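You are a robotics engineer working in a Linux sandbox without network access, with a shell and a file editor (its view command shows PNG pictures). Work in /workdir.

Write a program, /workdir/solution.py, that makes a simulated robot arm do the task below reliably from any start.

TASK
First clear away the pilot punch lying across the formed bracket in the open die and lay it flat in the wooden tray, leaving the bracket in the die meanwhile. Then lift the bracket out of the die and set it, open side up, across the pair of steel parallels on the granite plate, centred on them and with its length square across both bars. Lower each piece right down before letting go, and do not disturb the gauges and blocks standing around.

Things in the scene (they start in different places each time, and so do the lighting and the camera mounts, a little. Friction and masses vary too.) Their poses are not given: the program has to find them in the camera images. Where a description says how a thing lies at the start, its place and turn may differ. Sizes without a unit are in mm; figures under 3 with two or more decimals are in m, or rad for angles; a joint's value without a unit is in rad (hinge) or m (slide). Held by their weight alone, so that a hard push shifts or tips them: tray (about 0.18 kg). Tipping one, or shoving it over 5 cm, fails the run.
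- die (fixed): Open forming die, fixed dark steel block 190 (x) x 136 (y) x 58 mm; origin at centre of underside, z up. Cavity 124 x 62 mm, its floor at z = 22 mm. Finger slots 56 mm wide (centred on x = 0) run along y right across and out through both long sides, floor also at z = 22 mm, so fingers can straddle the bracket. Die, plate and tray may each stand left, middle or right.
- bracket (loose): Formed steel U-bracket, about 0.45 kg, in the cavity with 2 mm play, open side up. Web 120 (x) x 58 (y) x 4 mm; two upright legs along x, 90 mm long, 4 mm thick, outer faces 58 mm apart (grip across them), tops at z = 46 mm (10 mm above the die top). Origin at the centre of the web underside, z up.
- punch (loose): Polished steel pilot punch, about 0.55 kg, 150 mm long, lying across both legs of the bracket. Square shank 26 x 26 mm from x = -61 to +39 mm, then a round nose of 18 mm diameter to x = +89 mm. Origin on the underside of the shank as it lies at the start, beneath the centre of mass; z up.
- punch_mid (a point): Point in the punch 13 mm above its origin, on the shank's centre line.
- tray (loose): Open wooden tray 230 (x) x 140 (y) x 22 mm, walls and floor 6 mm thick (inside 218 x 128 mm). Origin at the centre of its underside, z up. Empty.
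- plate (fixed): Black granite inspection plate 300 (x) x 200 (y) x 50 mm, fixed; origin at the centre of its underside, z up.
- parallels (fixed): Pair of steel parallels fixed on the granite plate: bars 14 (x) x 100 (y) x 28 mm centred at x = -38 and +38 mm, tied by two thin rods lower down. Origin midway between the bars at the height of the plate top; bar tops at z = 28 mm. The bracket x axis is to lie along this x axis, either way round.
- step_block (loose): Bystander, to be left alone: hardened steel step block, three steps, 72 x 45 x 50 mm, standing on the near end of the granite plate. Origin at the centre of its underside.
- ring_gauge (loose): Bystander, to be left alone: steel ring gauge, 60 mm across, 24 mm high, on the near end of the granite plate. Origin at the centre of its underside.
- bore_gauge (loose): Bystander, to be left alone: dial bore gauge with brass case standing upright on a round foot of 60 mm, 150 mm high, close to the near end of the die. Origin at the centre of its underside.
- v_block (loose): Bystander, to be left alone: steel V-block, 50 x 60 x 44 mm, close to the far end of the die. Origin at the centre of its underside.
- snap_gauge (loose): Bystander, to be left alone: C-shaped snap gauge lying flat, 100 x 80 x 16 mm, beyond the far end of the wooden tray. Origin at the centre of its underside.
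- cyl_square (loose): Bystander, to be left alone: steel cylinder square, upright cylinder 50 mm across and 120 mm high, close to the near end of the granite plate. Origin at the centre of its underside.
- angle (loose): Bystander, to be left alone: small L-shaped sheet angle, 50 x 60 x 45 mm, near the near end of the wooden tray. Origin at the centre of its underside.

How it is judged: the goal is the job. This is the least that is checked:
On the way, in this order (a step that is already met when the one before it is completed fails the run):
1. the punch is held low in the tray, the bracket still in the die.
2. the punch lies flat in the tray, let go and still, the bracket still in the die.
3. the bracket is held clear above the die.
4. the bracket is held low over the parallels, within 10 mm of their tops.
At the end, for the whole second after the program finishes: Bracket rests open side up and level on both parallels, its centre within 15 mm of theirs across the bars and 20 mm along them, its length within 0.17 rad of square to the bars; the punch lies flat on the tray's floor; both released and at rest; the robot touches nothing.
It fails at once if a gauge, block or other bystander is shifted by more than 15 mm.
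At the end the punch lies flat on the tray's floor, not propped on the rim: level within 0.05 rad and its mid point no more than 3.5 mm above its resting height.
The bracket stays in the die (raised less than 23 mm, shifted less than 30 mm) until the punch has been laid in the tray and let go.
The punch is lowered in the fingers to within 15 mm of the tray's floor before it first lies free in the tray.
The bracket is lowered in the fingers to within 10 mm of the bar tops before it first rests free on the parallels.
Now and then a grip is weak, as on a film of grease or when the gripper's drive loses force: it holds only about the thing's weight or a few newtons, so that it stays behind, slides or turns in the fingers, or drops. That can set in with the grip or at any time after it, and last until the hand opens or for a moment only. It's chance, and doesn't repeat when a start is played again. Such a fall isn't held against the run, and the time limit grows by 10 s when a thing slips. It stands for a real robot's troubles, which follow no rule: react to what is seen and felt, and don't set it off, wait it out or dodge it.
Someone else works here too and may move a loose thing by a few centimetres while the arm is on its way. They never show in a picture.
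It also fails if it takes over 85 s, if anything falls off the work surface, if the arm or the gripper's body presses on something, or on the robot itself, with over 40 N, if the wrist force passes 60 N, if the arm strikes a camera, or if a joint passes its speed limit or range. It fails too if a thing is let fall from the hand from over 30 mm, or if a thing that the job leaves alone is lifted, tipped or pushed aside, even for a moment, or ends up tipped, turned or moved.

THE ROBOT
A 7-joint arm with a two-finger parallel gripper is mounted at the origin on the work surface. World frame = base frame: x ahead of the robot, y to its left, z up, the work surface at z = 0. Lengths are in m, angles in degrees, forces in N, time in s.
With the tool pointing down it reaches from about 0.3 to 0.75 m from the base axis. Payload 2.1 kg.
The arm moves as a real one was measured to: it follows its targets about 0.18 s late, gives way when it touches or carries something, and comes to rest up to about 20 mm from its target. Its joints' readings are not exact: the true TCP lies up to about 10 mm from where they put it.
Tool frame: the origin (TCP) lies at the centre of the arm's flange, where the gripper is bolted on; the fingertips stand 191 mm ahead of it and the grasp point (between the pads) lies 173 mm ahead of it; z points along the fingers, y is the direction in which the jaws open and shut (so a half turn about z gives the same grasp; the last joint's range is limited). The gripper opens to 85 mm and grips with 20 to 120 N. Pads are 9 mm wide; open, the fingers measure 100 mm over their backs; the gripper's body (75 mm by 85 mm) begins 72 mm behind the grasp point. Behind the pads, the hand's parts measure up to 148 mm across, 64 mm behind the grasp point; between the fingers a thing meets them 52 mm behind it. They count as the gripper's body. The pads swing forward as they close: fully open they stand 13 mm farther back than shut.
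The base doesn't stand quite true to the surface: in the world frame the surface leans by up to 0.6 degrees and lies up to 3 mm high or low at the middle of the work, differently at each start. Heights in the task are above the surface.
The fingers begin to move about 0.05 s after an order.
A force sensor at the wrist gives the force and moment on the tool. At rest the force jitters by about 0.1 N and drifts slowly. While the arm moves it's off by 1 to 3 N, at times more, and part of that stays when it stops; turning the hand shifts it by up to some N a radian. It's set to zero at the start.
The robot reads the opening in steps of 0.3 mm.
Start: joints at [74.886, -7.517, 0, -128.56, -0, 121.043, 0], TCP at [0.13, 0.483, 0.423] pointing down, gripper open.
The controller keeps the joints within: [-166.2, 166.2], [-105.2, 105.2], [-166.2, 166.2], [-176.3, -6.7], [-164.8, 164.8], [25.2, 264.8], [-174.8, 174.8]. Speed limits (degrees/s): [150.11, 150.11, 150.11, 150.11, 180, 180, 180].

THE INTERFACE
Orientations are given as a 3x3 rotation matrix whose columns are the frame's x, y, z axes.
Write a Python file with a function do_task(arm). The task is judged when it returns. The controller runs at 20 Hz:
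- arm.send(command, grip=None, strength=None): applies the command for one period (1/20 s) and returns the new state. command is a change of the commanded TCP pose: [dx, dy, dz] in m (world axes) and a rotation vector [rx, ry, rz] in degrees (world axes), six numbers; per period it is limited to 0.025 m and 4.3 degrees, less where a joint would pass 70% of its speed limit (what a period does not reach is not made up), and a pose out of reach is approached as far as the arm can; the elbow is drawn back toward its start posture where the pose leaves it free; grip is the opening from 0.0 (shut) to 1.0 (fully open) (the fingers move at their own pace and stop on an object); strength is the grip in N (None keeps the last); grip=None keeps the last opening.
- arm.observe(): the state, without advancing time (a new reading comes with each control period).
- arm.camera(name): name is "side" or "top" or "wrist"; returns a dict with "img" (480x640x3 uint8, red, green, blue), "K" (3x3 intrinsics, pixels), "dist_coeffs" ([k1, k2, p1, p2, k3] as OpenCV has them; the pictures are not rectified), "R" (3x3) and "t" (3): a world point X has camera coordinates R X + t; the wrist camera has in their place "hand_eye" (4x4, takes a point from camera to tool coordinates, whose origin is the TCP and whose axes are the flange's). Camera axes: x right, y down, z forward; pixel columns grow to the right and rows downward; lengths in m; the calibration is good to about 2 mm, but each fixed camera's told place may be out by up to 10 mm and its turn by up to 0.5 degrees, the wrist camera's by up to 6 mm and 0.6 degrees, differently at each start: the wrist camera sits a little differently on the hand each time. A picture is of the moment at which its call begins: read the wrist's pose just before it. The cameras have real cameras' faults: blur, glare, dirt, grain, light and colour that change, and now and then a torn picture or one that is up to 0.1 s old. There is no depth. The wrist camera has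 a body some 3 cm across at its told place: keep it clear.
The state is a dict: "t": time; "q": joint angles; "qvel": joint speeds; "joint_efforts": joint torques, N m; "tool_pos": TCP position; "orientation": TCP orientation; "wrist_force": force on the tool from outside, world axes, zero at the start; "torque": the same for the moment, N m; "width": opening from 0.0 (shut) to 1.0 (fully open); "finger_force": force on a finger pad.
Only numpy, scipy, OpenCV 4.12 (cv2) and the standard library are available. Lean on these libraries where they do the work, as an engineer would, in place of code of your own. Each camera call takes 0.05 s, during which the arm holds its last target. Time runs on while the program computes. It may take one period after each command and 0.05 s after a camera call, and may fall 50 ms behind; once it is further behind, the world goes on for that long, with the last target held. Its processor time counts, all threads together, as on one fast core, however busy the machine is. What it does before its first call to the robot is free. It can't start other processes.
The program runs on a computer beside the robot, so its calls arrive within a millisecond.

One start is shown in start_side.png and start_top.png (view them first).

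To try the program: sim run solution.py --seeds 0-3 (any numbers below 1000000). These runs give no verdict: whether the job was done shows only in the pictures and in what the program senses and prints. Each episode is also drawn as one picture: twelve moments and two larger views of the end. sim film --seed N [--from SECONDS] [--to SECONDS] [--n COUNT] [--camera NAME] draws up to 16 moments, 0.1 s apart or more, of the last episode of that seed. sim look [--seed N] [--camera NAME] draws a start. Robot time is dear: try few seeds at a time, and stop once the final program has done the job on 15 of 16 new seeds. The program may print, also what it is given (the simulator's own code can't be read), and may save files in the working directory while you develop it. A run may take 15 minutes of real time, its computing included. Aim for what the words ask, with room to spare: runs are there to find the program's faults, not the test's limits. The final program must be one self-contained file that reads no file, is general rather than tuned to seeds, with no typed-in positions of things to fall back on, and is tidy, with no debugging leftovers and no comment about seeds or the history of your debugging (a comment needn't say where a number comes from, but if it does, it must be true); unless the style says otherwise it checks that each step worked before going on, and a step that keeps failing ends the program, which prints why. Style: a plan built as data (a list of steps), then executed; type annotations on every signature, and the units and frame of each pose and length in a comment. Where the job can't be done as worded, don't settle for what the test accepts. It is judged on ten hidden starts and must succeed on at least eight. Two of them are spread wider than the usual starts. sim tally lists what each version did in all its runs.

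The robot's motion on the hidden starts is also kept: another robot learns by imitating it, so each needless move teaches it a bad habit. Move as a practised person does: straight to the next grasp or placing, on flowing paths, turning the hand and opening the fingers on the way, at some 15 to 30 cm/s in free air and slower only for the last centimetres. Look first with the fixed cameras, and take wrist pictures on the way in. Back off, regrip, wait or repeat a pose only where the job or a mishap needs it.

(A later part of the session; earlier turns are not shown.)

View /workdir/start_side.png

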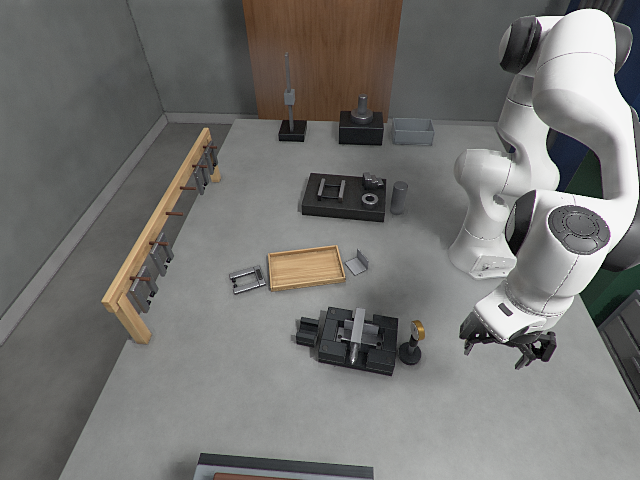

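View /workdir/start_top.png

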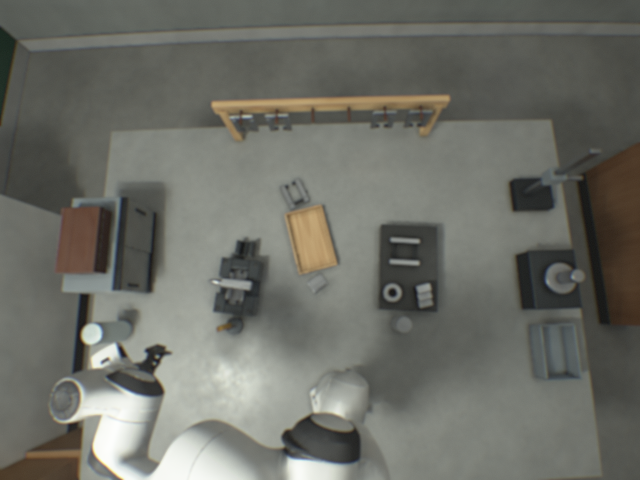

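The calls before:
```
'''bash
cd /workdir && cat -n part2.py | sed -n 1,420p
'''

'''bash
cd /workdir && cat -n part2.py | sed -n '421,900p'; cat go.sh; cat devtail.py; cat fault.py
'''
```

```text
     1	
     2	# ------------------------------------------------------------------------------------- scene
     3	
     4	@dataclass(frozen=True)
     5	class Piece:
     6	    """How a loose piece is handled; m, in its own frame. The jaws close along its y axis."""
     7	    width: float        # across the gripped faces
     8	    opening: float      # of the fingers on the way down and after letting go
     9	    tip_height: float   # of the fingertips above its underside when gripped
    10	    underside: Array    # (n, 3) points that can bear on a support
    11	
    12	
    13	def grid_mm(xs_mm: Sequence[float], ys_mm: Sequence[float], z_mm: float) -> Array:
    14	    return np.array(list(product(xs_mm, ys_mm, [z_mm]))) / 1000.0
    15	
    16	
    17	PIECES = {
    18	    "punch": Piece(0.026, 0.056, 0.005, np.vstack([grid_mm(range(-57, 40, 3), (-8, 8), 0),
    19	                                                   grid_mm(range(42, 82, 3), (0,), 4)])),
    20	    "bracket": Piece(0.058, 0.085, 0.010, grid_mm(range(-54, 55, 6), range(-24, 25, 6), 0)),
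    21	}
    22	
    23	
    24	@dataclass(frozen=True)
    25	class Seat:
    26	    """Where a piece is to lie on a station; m and rad, in the station's frame."""
    27	    position: tuple[float, float, float]  # of the piece's origin, its x axis along the station's
    28	    aim: float                            # how near the hand is to be before it touches down
    29	    play: tuple[float, float]             # how far off it may lie in x and y
    30	    skew: float                           # how far it may be turned
    31	
    32	
    33	SEATS = {
    34	    "tray": Seat((0, 0, 0.006), 0.015, (0.06, 0.05), 1.0),
    35	    "parallels": Seat((0, 0, 0.028), 0.0035, (0.011, 0.015), 0.12),
    36	}
    37	STATION_HEIGHTS = {"die": 0.0, "tray": 0.0, "parallels": PLATE_TOP}  # m above the work surface
    38	# How far a sighting may depart from a part's resting pose; see refine.
    39	SPREADS = {
    40	    "die": (0.02, 0.02, 0.005, 0.012, 0.012, 0.2),
    41	    "tray": (0.02, 0.02, 0.005, 0.005, 0.005, 0.2),
    42	    "punch": (0.02, 0.02, 0.0005, 0.005, 0.005, 0.2),
    43	    "parallels": (0.02, 0.02, 0.004, 0.005, 0.005, 0.2),
    44	}
    45	GLIMPSE_SPREAD = (0.005, 0.005, 0.0005, 0.001, 0.001, 0.003)
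    46	FALLEN_SPREAD = (0.02, 0.02, 0.0015, 0.03, 0.03, 0.2)
    47	FREE_SPREAD = (0.02, 0.02, 0.02, 0.2, 0.2, 0.2)
    48	LEAST_SHOWN = {"die": 0.4, "tray": 0.4, "punch": 0.6, "bracket": 0.6}  # share of its edges
    49	CORNERS = grid_mm((-50, 50), (-25, 25), 0)               # m: points by which two poses are compared
    50	
    51	
    52	def gap(first: Array, second: Array) -> float:
    53	    """How far apart (m) two poses put a part's corners."""
    54	    return float(np.linalg.norm(transform(first, CORNERS) - transform(second, CORNERS), axis=1).max())
    55	
    56	
    57	def medoid(poses: Sequence[Array]) -> Array:
    58	    """The pose nearest to all the others, the latest on a tie; a stale or torn picture is outvoted."""
    59	    return min(reversed(poses), key=lambda a: round(sum(gap(a, b) for b in poses), 6))
    60	
    61	
    62	class Scene:
    63	    """Where the parts are believed to be (poses in the world frame)."""
    64	
    65	    def __init__(self, poses: dict[str, Array]) -> None:
    66	        self.poses = poses
    67	        self.sightings: dict[str, deque] = {name: deque(maxlen=3) for name in poses}
    68	        self.held: str | None = None
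    69	        self.fallen: set[str] = set()    # pieces that had to be found again
    70	        self.perched: set[str] = set()   # those of them that lie in a way the known supports don't explain
    71	
    72	    def solids(self, name: str) -> list[Solid]:
    73	        """The other parts lying near the named one."""
    74	        return [(pose, SHAPES[other].boxes) for other, pose in self.poses.items()
    75	                if other not in (name, self.held) and np.linalg.norm((pose - self.poses[name])[:2, 3]) < 0.25]
    76	
    77	    def nearest_station(self, pose: Array) -> str:
    78	        return min(("die", "tray", "parallels"), key=lambda n: np.linalg.norm((self.poses[n] - pose)[:2, 3]))
    79	
    80	    def surface(self, pose: Array) -> float:
    81	        """Height (m, world) of the work surface near a pose, going by the nearest station."""
    82	        station = self.nearest_station(pose)
    83	        return float(self.poses[station][2, 3] - STATION_HEIGHTS[station])
    84	
    85	    def in_die(self, pose: Array) -> bool:
    86	        """Whether a bracket at this pose sits in the die's cavity."""
    87	        x, y, z, yaw, _, _ = coordinates(np.linalg.inv(self.poses["die"] @ IN_DIE) @ pose)
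    88	        return np.hypot(x, y) < 0.008 and abs(z) < 0.015 and abs(wrap(yaw, np.pi)) < 0.12
    89	
    90	    def seated(self, pose: Array, station: str) -> bool:
    91	        """Whether a piece at this pose lies as it should on the station."""
    92	        seat = SEATS[station]
    93	        x, y, z, yaw, _, _ = coordinates(np.linalg.inv(self.poses[station]) @ pose)
    94	        centred = (np.abs(np.subtract([x, y, z], seat.position)) < [*seat.play, 0.012]).all()
    95	        return centred and abs(wrap(yaw, np.pi)) < seat.skew and tilt(pose) < 0.11
    96	
    97	    def resting(self, name: str, pose: Array) -> Array:
    98	        """The pose with the height and tilt that the part takes up when left at that place."""
    99	        x, y, _, yaw, _, _ = coordinates(pose)
   100	        if name in STATION_HEIGHTS:
   101	            return make_pose([x, y, STATION_HEIGHTS[name]], yaw)
   102	        underside = PIECES[name].underside
   103	        points = transform(make_pose([x, y, 0], yaw), underside)
   104	        floor = np.full(len(points), self.surface(pose))
   105	        for other, support in self.poses.items():
   106	            if other not in (name, self.held):
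   107	                boxes = SHAPES[other].boxes
   108	                local = ((points - support[:3, 3])[:, :2] @ support[:2, :2])[:, None]
   109	                over = ((local > boxes[:, 0, :2]) & (local < boxes[:, 1, :2])).all(2)
   110	                floor = np.maximum(floor, np.where(over, boxes[:, 1, 2] + support[2, 3], -1.0).max(1))
   111	        # The centre of mass sinks as low as the supports let it.
   112	        sideways = 0.0 if name == "punch" else 0.7
   113	        z, slope_x, slope_y = linprog([1, 0, 0], -np.c_[np.ones(len(points)), underside[:, :2]],
   114	                                      underside[:, 2] - floor,
   115	                                      bounds=[(None, None), (-0.9, 0.9), (-sideways, sideways)]).x
   116	        return make_pose([x, y, z], yaw, -np.arctan(slope_x), np.arctan(slope_y))
   117	
   118	    def steady(self, name: str) -> bool:
   119	        """Whether the latest sighting agrees with an earlier one."""
   120	        *earlier, latest = self.sightings[name] or [None]
   121	        return any(gap(latest, pose) < 0.008 for pose in earlier)
   122	
   123	    def record(self, name: str, sighting: Array) -> None:
   124	        """Take in a sighting; one far from the present belief counts only once another bears it out."""
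   125	        self.sightings[name].append(sighting)
   126	        if self.steady(name) or gap(sighting, self.poses[name]) < 0.03:
   127	            agreed = medoid(self.sightings[name])
   128	            self.poses[name] = sighting if gap(sighting, agreed) < 0.004 else agreed
   129	
   130	    def sight(self, name: str, shape: Shape, view: View, solids: Sequence[Solid], turns: Array,
   131	              radius: float) -> Fit | None:
   132	        """Fit a shape within radius (m) and turns (rad) of the named part, if enough of it shows."""
   133	        guess = self.poses[name]
   134	        needed = LEAST_SHOWN[name] * view.facing(shape, guess, solids).sum()
   135	        if view.shown(shape, guess, solids).sum() < needed:
   136	            return None
   137	        score, start = search([view], shape, guess, radius, turns, 0.002, solids)[0]
   138	        rest = start if name in self.perched else self.resting(name, start)
   139	        fit = refine([view], shape, start, rest, FALLEN_SPREAD if name in self.fallen else SPREADS[name], solids)
   140	        TRACE("track", name, score, fit)
   141	        # Until it has fallen, the punch can only be on the bracket's legs.
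   142	        supported = name != "punch" or name in self.fallen or abs(rest[2, 3] - self.surface(rest) - ON_BRACKET) < 0.004
   143	        return fit if score > 0.28 and fit.quality > 0.3 and fit.points >= needed and supported else None
   144	
   145	    def track(self, name: str, view: View) -> None:
   146	        """Update a part's pose from a wrist picture."""
   147	        if name == "parallels":
   148	            self.track_parallels(view)
   149	            return
   150	        steady = self.steady(name)
   151	        turns = turn_range(6 if steady else 15, 3)
   152	        if name == "punch" and not steady:
   153	            turns = np.r_[turns, turns + np.pi]
   154	        seated = name == "die" and self.in_die(self.poses["bracket"])
   155	        shape, view = (TRAY_OUTLINE, view.wood_only()) if name == "tray" else (SHAPES[name], view)
   156	        fit = self.sight(name, shape, view, self.solids(name), turns, 0.04 if name == "die" else 0.07)
   157	        if fit:
   158	            self.record(name, fit.pose)
   159	        if seated:
   160	            self.poses["bracket"] = self.poses["die"] @ IN_DIE
   161	
   162	    def track_parallels(self, view: View) -> None:
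   163	        """Find the bars while they show beside the bracket. Once it hides them, a bar's end is
   164	        enough to correct their place, though not to find it."""
   165	        bars, guess = SHAPES["parallels"], self.poses["parallels"]
   166	        if view.shown(bars, guess, []).sum() < 20:
   167	            return
   168	        score, start = search([view], bars, guess, 0.04, turn_range(9, 3), 0.002)[0]
   169	        found = score > 0.38
   170	        if found:
   171	            fit = refine([view], bars, start, self.resting("parallels", start), SPREADS["parallels"])
   172	        else:
   173	            fit = refine([view], bars, search([view], bars, guess, 0.007, [0.0], 0.001)[0][1], guess, GLIMPSE_SPREAD)
   174	        TRACE("track", "parallels", score, fit)
   175	        if (found and fit.quality > 0.4) or (self.sightings["parallels"] and fit.quality > 0.55):
   176	            self.record("parallels", fit.pose)
   177	            self.poses["plate"] = self.poses["parallels"] @ np.linalg.inv(guess) @ self.poses["plate"]
   178	
   179	    def settle(self, name: str, view: View, start: Array) -> Fit:
   180	        """Fit a piece seen roughly at start, taking it to rest on whatever is known to be there."""
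   181	        fit = refine([view], SHAPES[name], start, start, FREE_SPREAD)
   182	        for _ in range(2):
   183	            seated = name == "bracket" and self.in_die(fit.pose)
   184	            rest = self.poses["die"] @ IN_DIE if seated else self.resting(name, fit.pose)
   185	            # Keep it on the same line of sight while it takes up its resting height.
   186	            eye, ray = view.pose[:3, 3], (fit.pose - view.pose)[:3, 3]
   187	            rest[:2, 3] = (eye + ray * (rest[2, 3] - eye[2]) / ray[2])[:2]
   188	            fit = refine([view], SHAPES[name], rest, rest, FALLEN_SPREAD)
   189	        return fit
   190	
   191	    def find_fallen(self, name: str, view: View, near: Array, radius: float) -> bool:
   192	        """Look for a piece that has left the fingers within radius (m) of near (x, y in m, world)."""
   193	        shape, plain = SHAPES[name], np.percentile(view.image[::8, ::8, 1], 20)
   194	
   195	        def merit(fit: Fit) -> float:
   196	            """The fit's quality, if enough of it shows and it is not the tray's wood that matches."""
   197	            warmth = np.median(view.sample(transform(fit.pose, PIECES[name].underside + [0, 0, 0.02]))[1])
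   198	            return fit.quality if fit.points > 0.3 * len(shape.points) and warmth < plain + 0.12 else 0.0
   199	
   200	        turns = np.radians(np.arange(0, 360 if name == "punch" else 180, 5))
   201	        matches = [match for height in (0.005, 0.035, 0.068)
   202	                   for match in search([view], shape, make_pose([*near, height]), radius, turns, 0.0025, count=4)]
   203	        starts = [pose for _, pose in sorted(matches, key=lambda match: -match[0])]
   204	        seats = [self.poses["die"] @ IN_DIE] if name == "bracket" else []
   205	        best, perched = max((self.settle(name, view, start) for start in starts + seats), key=merit), False
   206	        TRACE("fallen", name, [best])
   207	        if merit(best) < 0.65:
   208	            rolls = turn_range(24, 24) if name == "bracket" else [0.0]
   209	            tilted = [search([view], shape, start @ make_pose([0, 0, 0], 0.0, pitch, roll), 0.02, turn_range(5, 5), 0.002)[0][1]
   210	                      for start in starts[:4] for pitch in turn_range(20, 20) for roll in rolls]
   211	            free = max((refine([view], shape, start, start, FREE_SPREAD) for start in tilted), key=merit)
   212	            TRACE("fallen", name, [free])
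   213	            if merit(free) > max(merit(best) + 0.1, 0.68):
   214	                best, perched = free, True
   215	        if merit(best) < 0.61:
   216	            return False
   217	        self.poses[name] = best.pose
   218	        self.fallen.add(name)
   219	        self.perched = self.perched - {name} | ({name} if perched else set())
   220	        return True
   221	
   222	
   223	# ------------------------------------------------------------------------------------ motion
   224	
   225	PERIOD = 0.05          # s
   226	SPEED = 0.27           # m/s in free air
   227	TURN_SPEED = 1.1       # rad/s
   228	ACCELERATION = 0.6     # m/s^2
   229	TOUCH_SPEED = 0.03     # m/s
   230	CRUISE_HEIGHT = 0.185  # m above the work surface: fingertips and load pass over the tallest gauge
   231	INNER_REACH = 0.38     # m from the base axis: paths bend round this circle
   232	WRIST_RANGE = 2.7      # rad: how far the hand's yaw may differ from the arm's bearing
   233	GRIP_FORCE = 60.0      # N
   234	# The share of a change of command that the arm carries out in each following period.
   235	RESPONSE = np.array([0.0, 0.04, 0.11, 0.20, 0.23, 0.22, 0.17, 0.11, 0.04, -0.02, -0.05, -0.05])
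   236	# The hand's own frame lies between the shut fingertips; its z axis points up when they point down.
   237	HAND_IN_TOOL = make_pose([0, 0, TIP], roll=np.pi)
   238	
   239	
   240	class Hand:
   241	    """Makes the hand follow targets: x, y, z (m), yaw, pitch, roll (rad) of its frame in the world."""
   242	
   243	    def __init__(self, arm: Any) -> None:
   244	        self.arm = arm
   245	        self.state = arm.observe()
   246	        self.commanded = self.tool             # pose of the TCP as commanded so far
   247	        self.target = coordinates(self.pose)
   248	        self.history = deque([(self.time, self.target)], maxlen=len(RESPONSE) + 1)  # times and commands
   249	        self.trim = np.zeros(6)                # learned offset that cancels sag and friction
   250	        self.forces = deque([np.zeros(3)] * 20, maxlen=20)  # N, world: the last second's wrist forces
   251	        self.opening_wanted = FULL_OPENING     # m
   252	        self.camera_in_tool = np.eye(4)
   253	
   254	    @property
   255	    def tool(self) -> Array:
   256	        pose = np.eye(4)
   257	        pose[:3, :3], pose[:3, 3] = self.state["orientation"], self.state["tool_pos"]
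   258	        return pose
   259	
   260	    @property
   261	    def pose(self) -> Array:
   262	        return self.tool @ HAND_IN_TOOL
   263	
   264	    @property
   265	    def opening(self) -> float:
   266	        """Between the pads, m."""
   267	        return self.state["width"] * FULL_OPENING
   268	
   269	    @property
   270	    def time(self) -> float:
   271	        return self.state["t"]
   272	
   273	    def error(self, target: Array) -> Array:
   274	        """The target less the measured coordinates (m, rad)."""
   275	        difference = target - coordinates(self.pose)
   276	        return np.r_[difference[:3], wrap(difference[3:])]
   277	
   278	    def arrived(self) -> bool:
   279	        return bool((np.abs(self.error(self.target)[:3]) < 0.0035).all())
   280	
   281	    def usual_force(self) -> Array:
   282	        """The wrist force (N, world) that has prevailed over the last second."""
   283	        return np.median(self.forces, axis=0)
   284	
   285	    def push(self, reference: Array) -> Array:
   286	        """The wrist force beyond reference (N, world) that has lasted for two readings."""
   287	        return min((self.forces[-1] - reference, self.forces[-2] - reference), key=np.linalg.norm)
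   288	
   289	    def step(self, target: Array, learn: bool = True) -> None:
   290	        """One control period toward target. With learn, lasting errors are trimmed out."""
   291	        if learn:
   292	            self.state = self.arm.observe()
   293	            times, commands = map(np.array, zip(*self.history))
   294	            past = np.searchsorted(times, self.time - PERIOD * (np.arange(len(RESPONSE)) - 0.5)) - 1
   295	            shortfall = self.error(RESPONSE @ commands[np.maximum(past, 0)])
   296	            limit = np.repeat([0.025, 0.07], 3)
   297	            self.trim += 0.4 * (np.clip(shortfall, -limit, limit) - self.trim)
   298	        aim = target + self.trim
   299	        tool = make_pose(aim[:3], *aim[3:]) @ np.linalg.inv(HAND_IN_TOOL)
   300	        shift = (tool - self.commanded)[:3, 3]
   301	        turn = Rotation.from_matrix(tool[:3, :3] @ self.commanded[:3, :3].T).as_rotvec()
   302	        # Stay inside the controller's limits, so that it carries out all of each command.
   303	        x, y = self.commanded[:2, 3]
   304	        swing = (x * shift[1] - y * shift[0]) / (x * x + y * y)
   305	        scale = 1 / max(1.0, np.linalg.norm(shift) / 0.021, np.linalg.norm(turn) / 0.073, abs(swing - turn[2]) / 0.095)
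   306	        self.commanded[:3, 3] += scale * shift
   307	        self.commanded[:3, :3] = Rotation.from_rotvec(scale * turn).as_matrix() @ self.commanded[:3, :3]
   308	        self.state = self.arm.send([*(scale * shift), *np.degrees(scale * turn)],
   309	                                   grip=self.opening_wanted / FULL_OPENING, strength=GRIP_FORCE)
   310	        self.target = target
   311	        sent = coordinates(self.commanded @ HAND_IN_TOOL)
   312	        self.history.append((self.time, np.r_[sent[:3], aim[3:] + wrap(sent[3:] - aim[3:])]))
   313	        self.forces.append(np.asarray(self.state["wrist_force"]))
   314	
   315	    def yield_to_contact(self) -> None:
   316	        """Give up the part of the last target that the hand has not reached."""
   317	        self.step(self.target - self.error(self.target) * [1, 1, 1, 0, 0, 0], learn=False)
   318	
   319	    def hold(self, until: Callable[[], bool], timeout: float, learn: bool = False) -> bool:
   320	        """Keep the target until a condition is met; False if timeout (s) passes first."""
   321	        deadline = self.time + timeout
   322	        while not until():
   323	            if self.time >= deadline:
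   324	                return False
   325	            self.step(self.target, learn)
   326	        return True
   327	
   328	    def look(self) -> View:
   329	        """Take a wrist picture."""
   330	        self.state = self.arm.observe()
   331	        view = View(self.arm.camera("wrist"), self.tool @ self.camera_in_tool)
   332	        view.cover(self.tool, hand_boxes(self.opening))
   333	        return view
   334	
   335	
   336	def route(start: Array, goal: Array, cruise: float) -> Array:
   337	    """Hand coordinates (m, rad; world) along a rounded path: up from start, across at the
   338	    height cruise (m), and straight down to goal."""
   339	    bend = min(0.4, 0.2 / max(np.linalg.norm((goal - start)[:2]), 1e-6))
   340	    leave, arrive = max(cruise, start[2]), max(cruise, goal[2])
   341	    progress = np.array([0, 0, 0, bend, 0.5, 1 - bend, 1, 1, 1])
   342	    knots = start + progress[:, None] * (goal - start)
   343	    knots[:, 2] = leave + progress * (arrive - leave)
   344	    knots[[0, 1, -2, -1], 2] = start[2], 0.9 * start[2] + 0.1 * leave, 0.9 * goal[2] + 0.1 * arrive, goal[2]
   345	    inner = min(INNER_REACH, np.hypot(*start[:2]), np.hypot(*goal[:2]))
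   346	    knots[:, :2] *= np.maximum(1.0, inner / np.linalg.norm(knots[:, :2], axis=1, keepdims=True))
   347	    return BSpline([0, 0, *range(8), 7, 7], knots, 2)(np.linspace(0, 7, 211))
   348	
   349	
   350	def travel(hand: Hand, goal: Callable[[], Array], cruise: float, watch: Callable[[float], bool] = lambda left: False,
   351	           keep_off: Callable[[], float] = lambda: 0.0, creep: float = 0.0) -> bool:
   352	    """Move along route() to goal(), which may change on the way.
   353	
   354	    watch(path left, m) is called every period, and ends the move (True is returned) by returning
   355	    True. keep_off() is the length (m) at the end of the path that may not be entered yet.
   356	    The last creep (m) is covered at TOUCH_SPEED."""
   357	    start, aim = hand.target, goal()
   358	    place, speed, waited, clock = 0.0, 0.0, 0.0, hand.arm.observe()["t"] - PERIOD
   359	    while True:
   360	        now = hand.arm.observe()["t"]
   361	        dt, clock = min(now - clock, 2 * PERIOD), now
   362	        wanted = goal()
   363	        limit = np.repeat([0.12, 0.7], 3)
   364	        aim = aim + dt * np.clip((wanted - aim) / 0.2, -limit, limit)
   365	        path = route(start, aim, cruise)
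   366	        metric = np.repeat([1.0, SPEED / TURN_SPEED], 3)
   367	        lengths = np.r_[0, np.cumsum(np.linalg.norm(np.diff(path, axis=0) * metric, axis=1) + 1e-9)]
   368	        done = np.interp(place, np.arange(len(path)), lengths)
   369	        left = lengths[-1] - done
   370	        fast = max(left - creep, 0.0)
   371	        allowed = min(SPEED, 0.06 + 3.0 * done, TOUCH_SPEED + 2.6 * fast, TOUCH_SPEED + np.sqrt(ACCELERATION * fast))
   372	        barred = max(keep_off(), creep + 0.045 if np.linalg.norm((wanted - aim)[:2]) > 0.008 else 0.0)
   373	        if barred and left > barred - 0.015:
   374	            allowed = min(allowed, 4.0 * max(left - barred, 0.0))
   375	        speed = float(np.clip(allowed, speed - 2 * ACCELERATION * dt, speed + ACCELERATION * dt))
   376	        waited = waited + dt if speed < 0.01 else 0.0
   377	        if waited > 1.5:
   378	            raise Unseen("the wrist camera does not show the goal clearly")
   379	        place = np.interp(done + speed * dt, lengths, np.arange(len(path)))
   380	        hand.step(np.array([np.interp(place, np.arange(len(path)), column) for column in path.T]))
   381	        if watch(left):
   382	            return True
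   383	        if left <= speed * dt:
   384	            return False
   385	
   386	
   387	def choose_yaw(yaw: float, place: Array, before: float, after: float) -> float:
   388	    """The yaw (rad), give or take half turns, that the wrist can reach at place (x, y in m, world)
   389	    and that needs least turning from the yaw before and on to the yaw after."""
   390	    bearing = np.arctan2(place[1], place[0])
   391	    options = [a for a in yaw + np.pi * np.arange(-2, 3) if abs(a - bearing) < WRIST_RANGE]
   392	    return min(options, key=lambda a: abs(a - before) + 0.9 * abs(a - after))
   393	
   394	
   395	def hand_goal(pose: Array, yaw_near: float) -> Array:
   396	    """Hand coordinates for a pose, or its half turn, whichever is nearer to yaw_near (rad).
   397	    A tilt small enough to be an error of measurement is dropped."""
   398	    if abs(wrap(coordinates(pose)[3] - yaw_near)) > np.pi / 2:
   399	        pose = pose @ make_pose([0, 0, 0], np.pi)
   400	    goal = coordinates(pose)
   401	    goal[3] = yaw_near + wrap(goal[3] - yaw_near)
   402	    goal[4:] = np.where(np.abs(goal[4:]) < 0.06, 0.0, np.clip(goal[4:], -0.55, 0.55))
   403	    return goal
   404	
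   405	
   406	# ------------------------------------------------------------------------------------- steps
   407	
   408	LOOK_INTERVAL = 0.2    # s between wrist pictures
   409	LOOK_RANGE = 0.30      # m, level distance within which the wrist camera may see the goal
   410	TOUCH_FORCE = 3.0      # N: a piece has come down where it was expected to
   411	FIRM_FORCE = 8.0       # N: a piece has come down earlier than expected
   412	TIP_FORCE = 5.0        # N: a fingertip has come down on something
   413	BUMP_FORCE = 16.0      # N: the hand has run into something
   414	OVERTRAVEL = 0.025     # m: a lowering path ends this far below where the piece should touch
   415	MARGIN = np.array([[-0.002], [0.002]])  # m added round a piece's boxes when masking it out
   416	HELD_SPREAD = (0.01, 0.0007, 0.005, 0.005, 0.15, 0.01)  # see refine; pads let a piece slide and pitch only
   417	RELEASED_SPREAD = (0.005, 0.005, 0.002, 0.02, 0.05, 0.05)
   418	
   419	
   420	class Job:
```

```text
   421	    """The steps that PLAN is made of. Each checks its own result and raises Mishap if it failed."""
   422	
   423	    def __init__(self, arm: Any) -> None:
   424	        self.arm, self.hand, self.scene = arm, Hand(arm), Scene({})
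   425	        self.grasp = np.eye(4)                 # pose of the held piece in the hand's frame
   426	        self.grasps: deque = deque(maxlen=3)   # the same, as seen in the latest pictures
   427	        self.taken_at = self.hand.target       # hand coordinates (m, rad; world) at the last grip
   428	        self.lost: dict[str, Array] = {}       # pieces that got away, and about where (x, y in m, world)
   429	        self.next_look = 0.0                   # s
   430	
   431	    def survey(self) -> None:
   432	        """Find all parts with the fixed cameras, and calibrate the wrist camera on the fingers."""
   433	        self.scene = Scene(survey_fixed([fixed_view(self.arm.camera(name)) for name in ("side", "top")]))
   434	        for _ in range(2):
   435	            picture = self.arm.camera("wrist")
   436	            corrected = calibrate_wrist(picture)
   437	            self.hand.camera_in_tool = np.asarray(picture["hand_eye"]) if corrected is None else corrected
   438	            if corrected is not None:
   439	                break
   440	
   441	    def reach(self, name: str, bound_for: str) -> None:
   442	        """Bring the open fingers down either side of a piece, correcting by wrist pictures on the way."""
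   443	        hand, scene, piece = self.hand, self.scene, PIECES[name]
   444	        if name in self.lost:
   445	            self.find_again(name)
   446	        seated = name == "bracket" and scene.in_die(scene.poses[name])
   447	        watched = ["die"] if seated else [scene.nearest_station(scene.poses[name]), name]
   448	        for part in watched:
   449	            scene.sightings[part].clear()
   450	        yaw = choose_yaw(coordinates(scene.poses[name])[3], scene.poses[name][:2, 3],
   451	                         hand.target[3], coordinates(scene.poses[bound_for])[3])
   452	        offset = make_pose([0, 0, piece.tip_height - tip_setback(piece.width)])
   453	        # A fallen piece may lie close to a wall or a gauge, so the fingers keep closer to it.
   454	        opening = piece.width + 0.018 if name in scene.fallen and not seated else piece.opening
   455	        clear_height, unloaded = hand.target[2] + 0.1, hand.usual_force()
   456	
   457	        def goal() -> Array:
   458	            return hand_goal(scene.poses[name] @ offset, yaw)
   459	
   460	        def blocked() -> bool:
   461	            return hand.push(unloaded)[2] > TIP_FORCE
   462	
   463	        def watch(left: float) -> bool:
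   464	            nonlocal unloaded
   465	            if hand.pose[2, 3] > clear_height or left < 0.2:
   466	                hand.opening_wanted = opening
   467	            if left > 0.02:
   468	                unloaded = hand.usual_force()
   469	                self.glance(watched)
   470	            elif blocked():
   471	                return True
   472	            self.check_bump()
   473	            return False
   474	
   475	        try:
   476	            travel(hand, goal, self.cruise(goal()), watch, lambda: 0.0 if scene.steady(watched[-1]) else 0.055)
   477	        except Mishap:
   478	            self.lost[name] = scene.poses[name][:2, 3]
   479	            raise
   480	        hand.hold(lambda: blocked() or hand.arrived(), 0.4, learn=True)
   481	        TRACE("close", name, hand.error(hand.target))
   482	        if blocked():
   483	            # A fingertip stands on something: leave room for the pads to swing forward as they close.
   484	            hand.yield_to_contact()
   485	            self.move_to(hand.target + [0, 0, tip_setback(opening) - tip_setback(piece.width) + 0.002, 0, 0, 0])
   486	
   487	    def grip(self, name: str) -> None:
   488	        """Close the fingers, and feel that they bear firmly on the piece's two faces."""
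   489	        hand, scene, piece = self.hand, self.scene, PIECES[name]
   490	        hand.opening_wanted = 0.0
   491	        hand.hold(lambda: hand.opening < piece.width + 0.001, 0.6)
   492	        firm = hand.hold(lambda: hand.state["finger_force"] > 0.7 * GRIP_FORCE, 0.25)
   493	        if not -0.007 < hand.opening - piece.width < 0.003:
   494	            self.lost[name] = scene.poses[name][:2, 3]
   495	            raise Mishap(f"the fingers did not close on the {name}'s faces")
   496	        if not firm:
   497	            self.let_go(name)
   498	            raise Mishap(f"the grip on the {name} is weak")
   499	        # The pads centre and square the piece; along them it stays where it lay.
   500	        x, _, z, turn, pitch, _ = coordinates(np.linalg.inv(hand.pose) @ scene.poses[name])
   501	        self.grasp = make_pose([x, 0, z], np.pi * round(turn / np.pi), pitch if abs(pitch) > 0.06 else 0.0)
   502	        self.grasps.clear()
   503	        scene.held = name
   504	        # Lift from where the piece has drawn the hand.
   505	        self.taken_at = hand.target = hand.target - hand.error(hand.target)
   506	
   507	    def carry(self, name: str, station: str) -> None:
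   508	        """Lift the held piece, take it to a station and lower it until it is felt to touch."""
   509	        hand, scene, seat = self.hand, self.scene, SEATS[station]
   510	        origin, hanging, last_high = self.taken_at, hand.usual_force(), hand.time
   511	        scene.sightings[station].clear()
   512	        yaw = coordinates(scene.poses[station])[3]
   513	        yaw = choose_yaw(yaw, scene.poses[station][:2, 3], hand.target[3], yaw)
   514	
   515	        def goal() -> Array:
   516	            x, y, z = transform(scene.poses[station], np.array(seat.position))
   517	            heading = yaw + wrap(coordinates(scene.poses[station])[3] - yaw, np.pi) + coordinates(self.grasp)[3]
   518	            return hand_goal(make_pose([x, y, z - OVERTRAVEL], heading) @ np.linalg.inv(self.grasp), yaw)
   519	
   520	        def touching() -> bool:
   521	            early = hand.pose[2, 3] - goal()[2] > OVERTRAVEL + 0.006
   522	            return hand.push(hanging)[2] > (FIRM_FORCE if early else TOUCH_FORCE)
   523	
   524	        def keep_off() -> float:
   525	            """Stay well up until the station is seen, and just short of it until the hand is in line."""
   526	            if not scene.steady(station):
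   527	                return OVERTRAVEL + 0.055
   528	            in_line = np.linalg.norm(hand.error(goal())[:2]) < seat.aim
   529	            return 0.0 if in_line or hand.time > last_high + 1.2 else OVERTRAVEL + 0.009
   530	
   531	        def watch(left: float) -> bool:
   532	            nonlocal hanging, last_high
   533	            self.check_held(name)
   534	            rising = np.linalg.norm((hand.target - origin)[:2]) < 0.008 and left > 0.1
   535	            if rising and hand.state["finger_force"] < 0.4 * GRIP_FORCE:
   536	                self.put_back(name, origin)
   537	                raise Mishap(f"the grip on the {name} slackened")
   538	            if left > OVERTRAVEL + 0.035:
   539	                hanging, last_high = hand.usual_force(), hand.time
   540	                self.glance([station])
   541	            elif touching():
   542	                return True
   543	            self.check_bump()
   544	            return False
   545	
   546	        try:
   547	            touched = travel(hand, goal, self.cruise(goal()), watch, keep_off, creep=OVERTRAVEL + 0.003)
   548	        except Unseen:
   549	            # Back off sideways, so that the load does not hide the station on the next approach.
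   550	            aside = goal() + [0, -np.copysign(0.12, goal()[1]), 0, 0, 0, 0]
   551	            aside[2] = self.cruise(aside)
   552	            self.move_to(aside)
   553	            raise
   554	        if not (touched or hand.hold(touching, 0.4)):
   555	            raise Mishap(f"the {name} did not touch down on the {station}")
   556	        TRACE("touch", name, hand.error(goal()) + [0, 0, OVERTRAVEL, 0, 0, 0])
   557	        hand.yield_to_contact()
   558	        self.check_held(name)
   559	
   560	    def release(self, name: str, station: str) -> None:
   561	        """Let go, and see that the piece lies properly on its station."""
   562	        hand, scene = self.hand, self.scene
   563	        scene.poses[name] = hand.pose @ self.grasp
   564	        self.let_go(name)
   565	        view = hand.look()
   566	        fit = refine([view], SHAPES[name], scene.poses[name], scene.poses[name], RELEASED_SPREAD)
   567	        view.cover(fit.pose, SHAPES[name].boxes + MARGIN)
   568	        scene.track(station, view)
   569	        TRACE("confirm", name, fit, coordinates(np.linalg.inv(scene.poses[station]) @ fit.pose))
   570	        if fit.quality < 0.45 or not scene.seated(fit.pose, station):
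   571	            self.lost[name] = scene.poses[name][:2, 3]
   572	            self.withdraw()
   573	            self.find_again(name)
   574	            if not scene.seated(scene.poses[name], station):
   575	                self.lost[name] = scene.poses[name][:2, 3]
   576	                raise Mishap(f"the {name} does not lie properly on the {station}")
   577	
   578	    def withdraw(self) -> None:
   579	        """Lift the hand straight up, clear of the piece."""
   580	        self.move_to(self.hand.target + [0, 0, 0.08, 0, 0, 0])
   581	
   582	    def move_to(self, goal: Array) -> None:
   583	        """Go to hand coordinates (m, rad; world) in free air."""
   584	        travel(self.hand, lambda: goal, goal[2])
   585	
   586	    def cruise(self, goal: Array) -> float:
   587	        """Height (m, world) of the hand on its way to goal; a hop on the spot need not clear the gauges."""
   588	        target, high = self.hand.target, self.scene.poses["die"][2, 3] + CRUISE_HEIGHT
   589	        return max(goal[2] + 0.09, min(target[2], high)) if np.linalg.norm((goal - target)[:2]) < 0.04 else high
   590	
   591	    def let_go(self, name: str) -> None:
   592	        hand, piece = self.hand, PIECES[name]
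   593	        hand.opening_wanted, self.scene.held = piece.opening, None
   594	        if not hand.hold(lambda: hand.opening > piece.width + 0.010, 0.8):
   595	            raise Mishap("the fingers do not open")
   596	
   597	    def glance(self, names: Sequence[str]) -> None:
   598	        """When a picture is due, track the named parts, and whatever is in the hand."""
   599	        hand, scene = self.hand, self.scene
   600	        if hand.time < self.next_look or np.linalg.norm((scene.poses[names[-1]] - hand.pose)[:2, 3]) > LOOK_RANGE:
   601	            return
   602	        self.next_look = hand.time + LOOK_INTERVAL - PERIOD / 2
   603	        view = hand.look()
   604	        if scene.held:
   605	            self.track_grasp(SHAPES[scene.held], view)
   606	            view.cover(hand.pose @ self.grasp, SHAPES[scene.held].boxes + MARGIN)
   607	        for name in names:
   608	            scene.track(name, view)
   609	
   610	    def track_grasp(self, shape: Shape, view: View) -> None:
   611	        """Follow the held piece if it slides or turns between the pads."""
   612	        hand_pose = self.hand.pose
   613	        expected = hand_pose @ self.grasp
   614	        fit = refine([view], shape, expected, expected, HELD_SPREAD)
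   615	        if fit.quality < 0.5:
   616	            starts = [expected @ make_pose([0, 0, z], pitch=a) for z in (0, -0.012) for a in turn_range(24, 12)]
   617	            starts = sorted((search([view], shape, start, 0.008, [0.0], 0.001)[0] for start in starts), key=lambda m: -m[0])
   618	            fit = max((refine([view], shape, start, expected, HELD_SPREAD) for _, start in starts[:3]),
   619	                      key=lambda f: f.quality)
   620	        TRACE("held", self.scene.held, fit, np.linalg.inv(hand_pose) @ fit.pose)
   621	        self.grasps.append(np.linalg.inv(hand_pose) @ fit.pose if fit.quality > 0.55 else self.grasp)
   622	        if len(self.grasps) == 3 and all(gap(seen, self.grasp) > 0.007 for seen in self.grasps):
   623	            self.grasp = medoid(self.grasps)
   624	
   625	    def check_bump(self) -> None:
   626	        hand = self.hand
   627	        if np.linalg.norm(hand.push(np.zeros(3))) > BUMP_FORCE or np.linalg.norm(hand.forces[-1]) > 1.5 * BUMP_FORCE:
   628	            hand.yield_to_contact()
   629	            hand.step(hand.target + [0, 0, 0.006, 0, 0, 0], learn=False)
   630	            self.move_to(hand.target + [0, 0, 0.02, 0, 0, 0])
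   631	            raise Mishap("the hand met something in its way")
   632	
   633	    def check_held(self, name: str) -> None:
   634	        if self.hand.opening < PIECES[name].width - 0.009:
   635	            self.scene.held, self.lost[name] = None, self.hand.pose[:2, 3]
   636	            raise Mishap(f"the {name} slipped from the fingers")
   637	
   638	    def put_back(self, name: str, origin: Array) -> None:
   639	        """Lower a slipping piece to origin (hand coordinates where it was taken) and let go."""
   640	        hand = self.hand
   641	        lifted = hand.target[2] - origin[2] > 0.03
   642	
   643	        def watch(left: float) -> bool:
   644	            self.check_held(name)
   645	            self.check_bump()
   646	            return False
   647	
   648	        travel(hand, lambda: origin, origin[2], watch)
   649	        hand.hold(hand.arrived, 0.3, learn=True)
   650	        self.let_go(name)
   651	        if lifted:
   652	            self.lost[name] = origin[:2]
   653	
   654	    def find_again(self, name: str) -> None:
   655	        """Look for a piece that has got away: from where the hand is, then from higher up."""
   656	        hand, scene, near = self.hand, self.scene, self.lost[name]
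   657	        hand.opening_wanted = FULL_OPENING
   658	        for height in (None, 0.21, 0.30):
   659	            if height:
   660	                # The camera sees best behind the fingers, so stand a little beyond the spot.
   661	                yaw = hand.target[3]
   662	                self.move_to(np.r_[near + 0.2 * height * np.array([np.cos(yaw), np.sin(yaw)]), height, yaw, 0, 0])
   663	            hand.hold(lambda: hand.opening > FULL_OPENING - 0.01 and np.abs(hand.state["qvel"]).max() < 3.0, 1.0)
   664	            view = hand.look()
   665	            scene.track(scene.nearest_station(make_pose([*near, 0])), view)
   666	            if scene.find_fallen(name, view, near, 0.6 * (height or 0.2)):
   667	                del self.lost[name]
   668	                return
   669	        raise Mishap(f"the {name} is not to be seen lying the right way up")
   670	
   671	
   672	# -------------------------------------------------------------------------------------- plan
   673	
   674	@dataclass(frozen=True)
   675	class Step:
   676	    action: Callable[..., None]      # a method of Job
   677	    arguments: tuple[str, ...] = ()
   678	
   679	
   680	PLAN = [
   681	    Step(Job.survey),
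   682	    Step(Job.reach, ("punch", "tray")),
   683	    Step(Job.grip, ("punch",)),
   684	    Step(Job.carry, ("punch", "tray")),
   685	    Step(Job.release, ("punch", "tray")),
   686	    Step(Job.reach, ("bracket", "parallels")),
   687	    Step(Job.grip, ("bracket",)),
   688	    Step(Job.carry, ("bracket", "parallels")),
   689	    Step(Job.release, ("bracket", "parallels")),
   690	    Step(Job.withdraw),
   691	]
   692	MAX_FAILURES = 4  # of any one step
   693	
   694	
   695	def resume_at(job: Job, failed: int) -> int:
   696	    """The index in PLAN at which to go on after the step at index failed went wrong."""
   697	    action = PLAN[failed].action
   698	    if job.lost:
   699	        action = Job.reach
   700	    elif action is Job.carry and job.scene.held is None:
   701	        action = Job.grip
   702	    return max(index for index in range(failed + 1) if PLAN[index].action is action)
   703	
   704	
   705	def do_task(arm: Any) -> None:
   706	    """Work through PLAN; a step that keeps failing ends the job."""
   707	    job, failures, index = Job(arm), [0] * len(PLAN), 0
   708	    while index < len(PLAN):
   709	        step = PLAN[index]
   710	        try:
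   711	            step.action(job, *step.arguments)
   712	            index += 1
   713	        except Mishap as mishap:
   714	            failures[index] += 1
   715	            print(f"At {job.hand.time:.1f} s, {step.action.__name__}: {mishap}.")
   716	            if failures[index] == MAX_FAILURES:
   717	                print(f"Stopped: {step.action.__name__} failed {MAX_FAILURES} times, last because {mishap}.")
   718	                return
   719	            index = resume_at(job, index)
   720	    print(f"Done in {job.hand.time:.1f} s.")
cat part1.py part2.py devtail.py $2 > dev.py; sim run dev.py --seeds $1 > last.txt
python3 - <<'F'
import re,subprocess
t=open('last.txt').read()
for blk in re.split(r'(?=^seed \d+: )',t,flags=re.M):
    blk='\n'.join(l for l in blk.splitlines() if 'printed:' not in l and ' drawn' not in l).replace('(forces smoothed over 0.04 s; joint_speed as a share of its limit)','')
    print(blk)
    m=re.search(r'runs/r\d+.pkl',blk)
    if m: print(subprocess.run(['python3','rep.py',m.group(0),'x'],capture_output=True,text=True).stdout,end='')
print(re.findall(r'film_\d+',t)[:1])
F

import pickle as _pk, time as _tm
_LOG=[];_ST=[];_PIC=[]
def TRACE(*a): _LOG.append((_ST[-1]['t'] if _ST else 0,len(_PIC)-1)+tuple(vars(x) if isinstance(x,Fit) else [vars(y) for y in x] if isinstance(x,list) else x for x in a))
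_orig=do_task
class _W:
    def __init__(s,a): s.a=a; s.n=0; s.held=0
    def observe(s): return s.a.observe()
    def send(s,c,grip=None,strength=None):
        grip,strength=FAULT(s,grip,strength)
        r=s.a.send(c,grip=grip,strength=strength); _ST.append(dict(r,cmd=c,grip=grip)); return r
    def camera(s,n):
        st=s.a.observe(); p=s.a.camera(n); _PIC.append((n,st,p)); return p
def FAULT(s,g,f): return g,f
def do_task(arm):
    try: _orig(_W(arm))
    finally:
        fn='/workdir/runs/r%d.pkl'%int(_tm.time()*100%1e8)
        _pk.dump((_LOG,_ST,[(n,s,dict(p,img=cv2.imencode('.jpg',p['img'],[cv2.IMWRITE_JPEG_QUALITY,98,cv2.IMWRITE_JPEG_SAMPLING_FACTOR,cv2.IMWRITE_JPEG_SAMPLING_FACTOR_444])[1])) for n,s,p in _PIC]),open(fn,'wb')); print(fn)
def FAULT(s,g,f):
    if not _ST: return g,f
    st=_ST[-1]; D=s.__dict__; w=st['width']*85
    holding=st['finger_force']>40
    kind='p' if w<40 else 'b'
    if holding and kind not in D:
        D.setdefault('t0'+kind,st['t'])
        rs=np.random.RandomState(int(abs(_PIC[0][2]['t'][0])*1e6)%100000+(kind=='b')+SALT)
        if st['t']-D['t0'+kind]>rs.uniform(0.7,3.2): D[kind]=st['t']; D['open']=(st['t'],(w+5)/85); print('FAULT',kind,round(st['t'],2),np.round(st['tool_pos'],3))
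    if 'open' in D and st['t']-D['open'][0]<0.2: return D['open'][1],f
    return g,f
SALT=5
```

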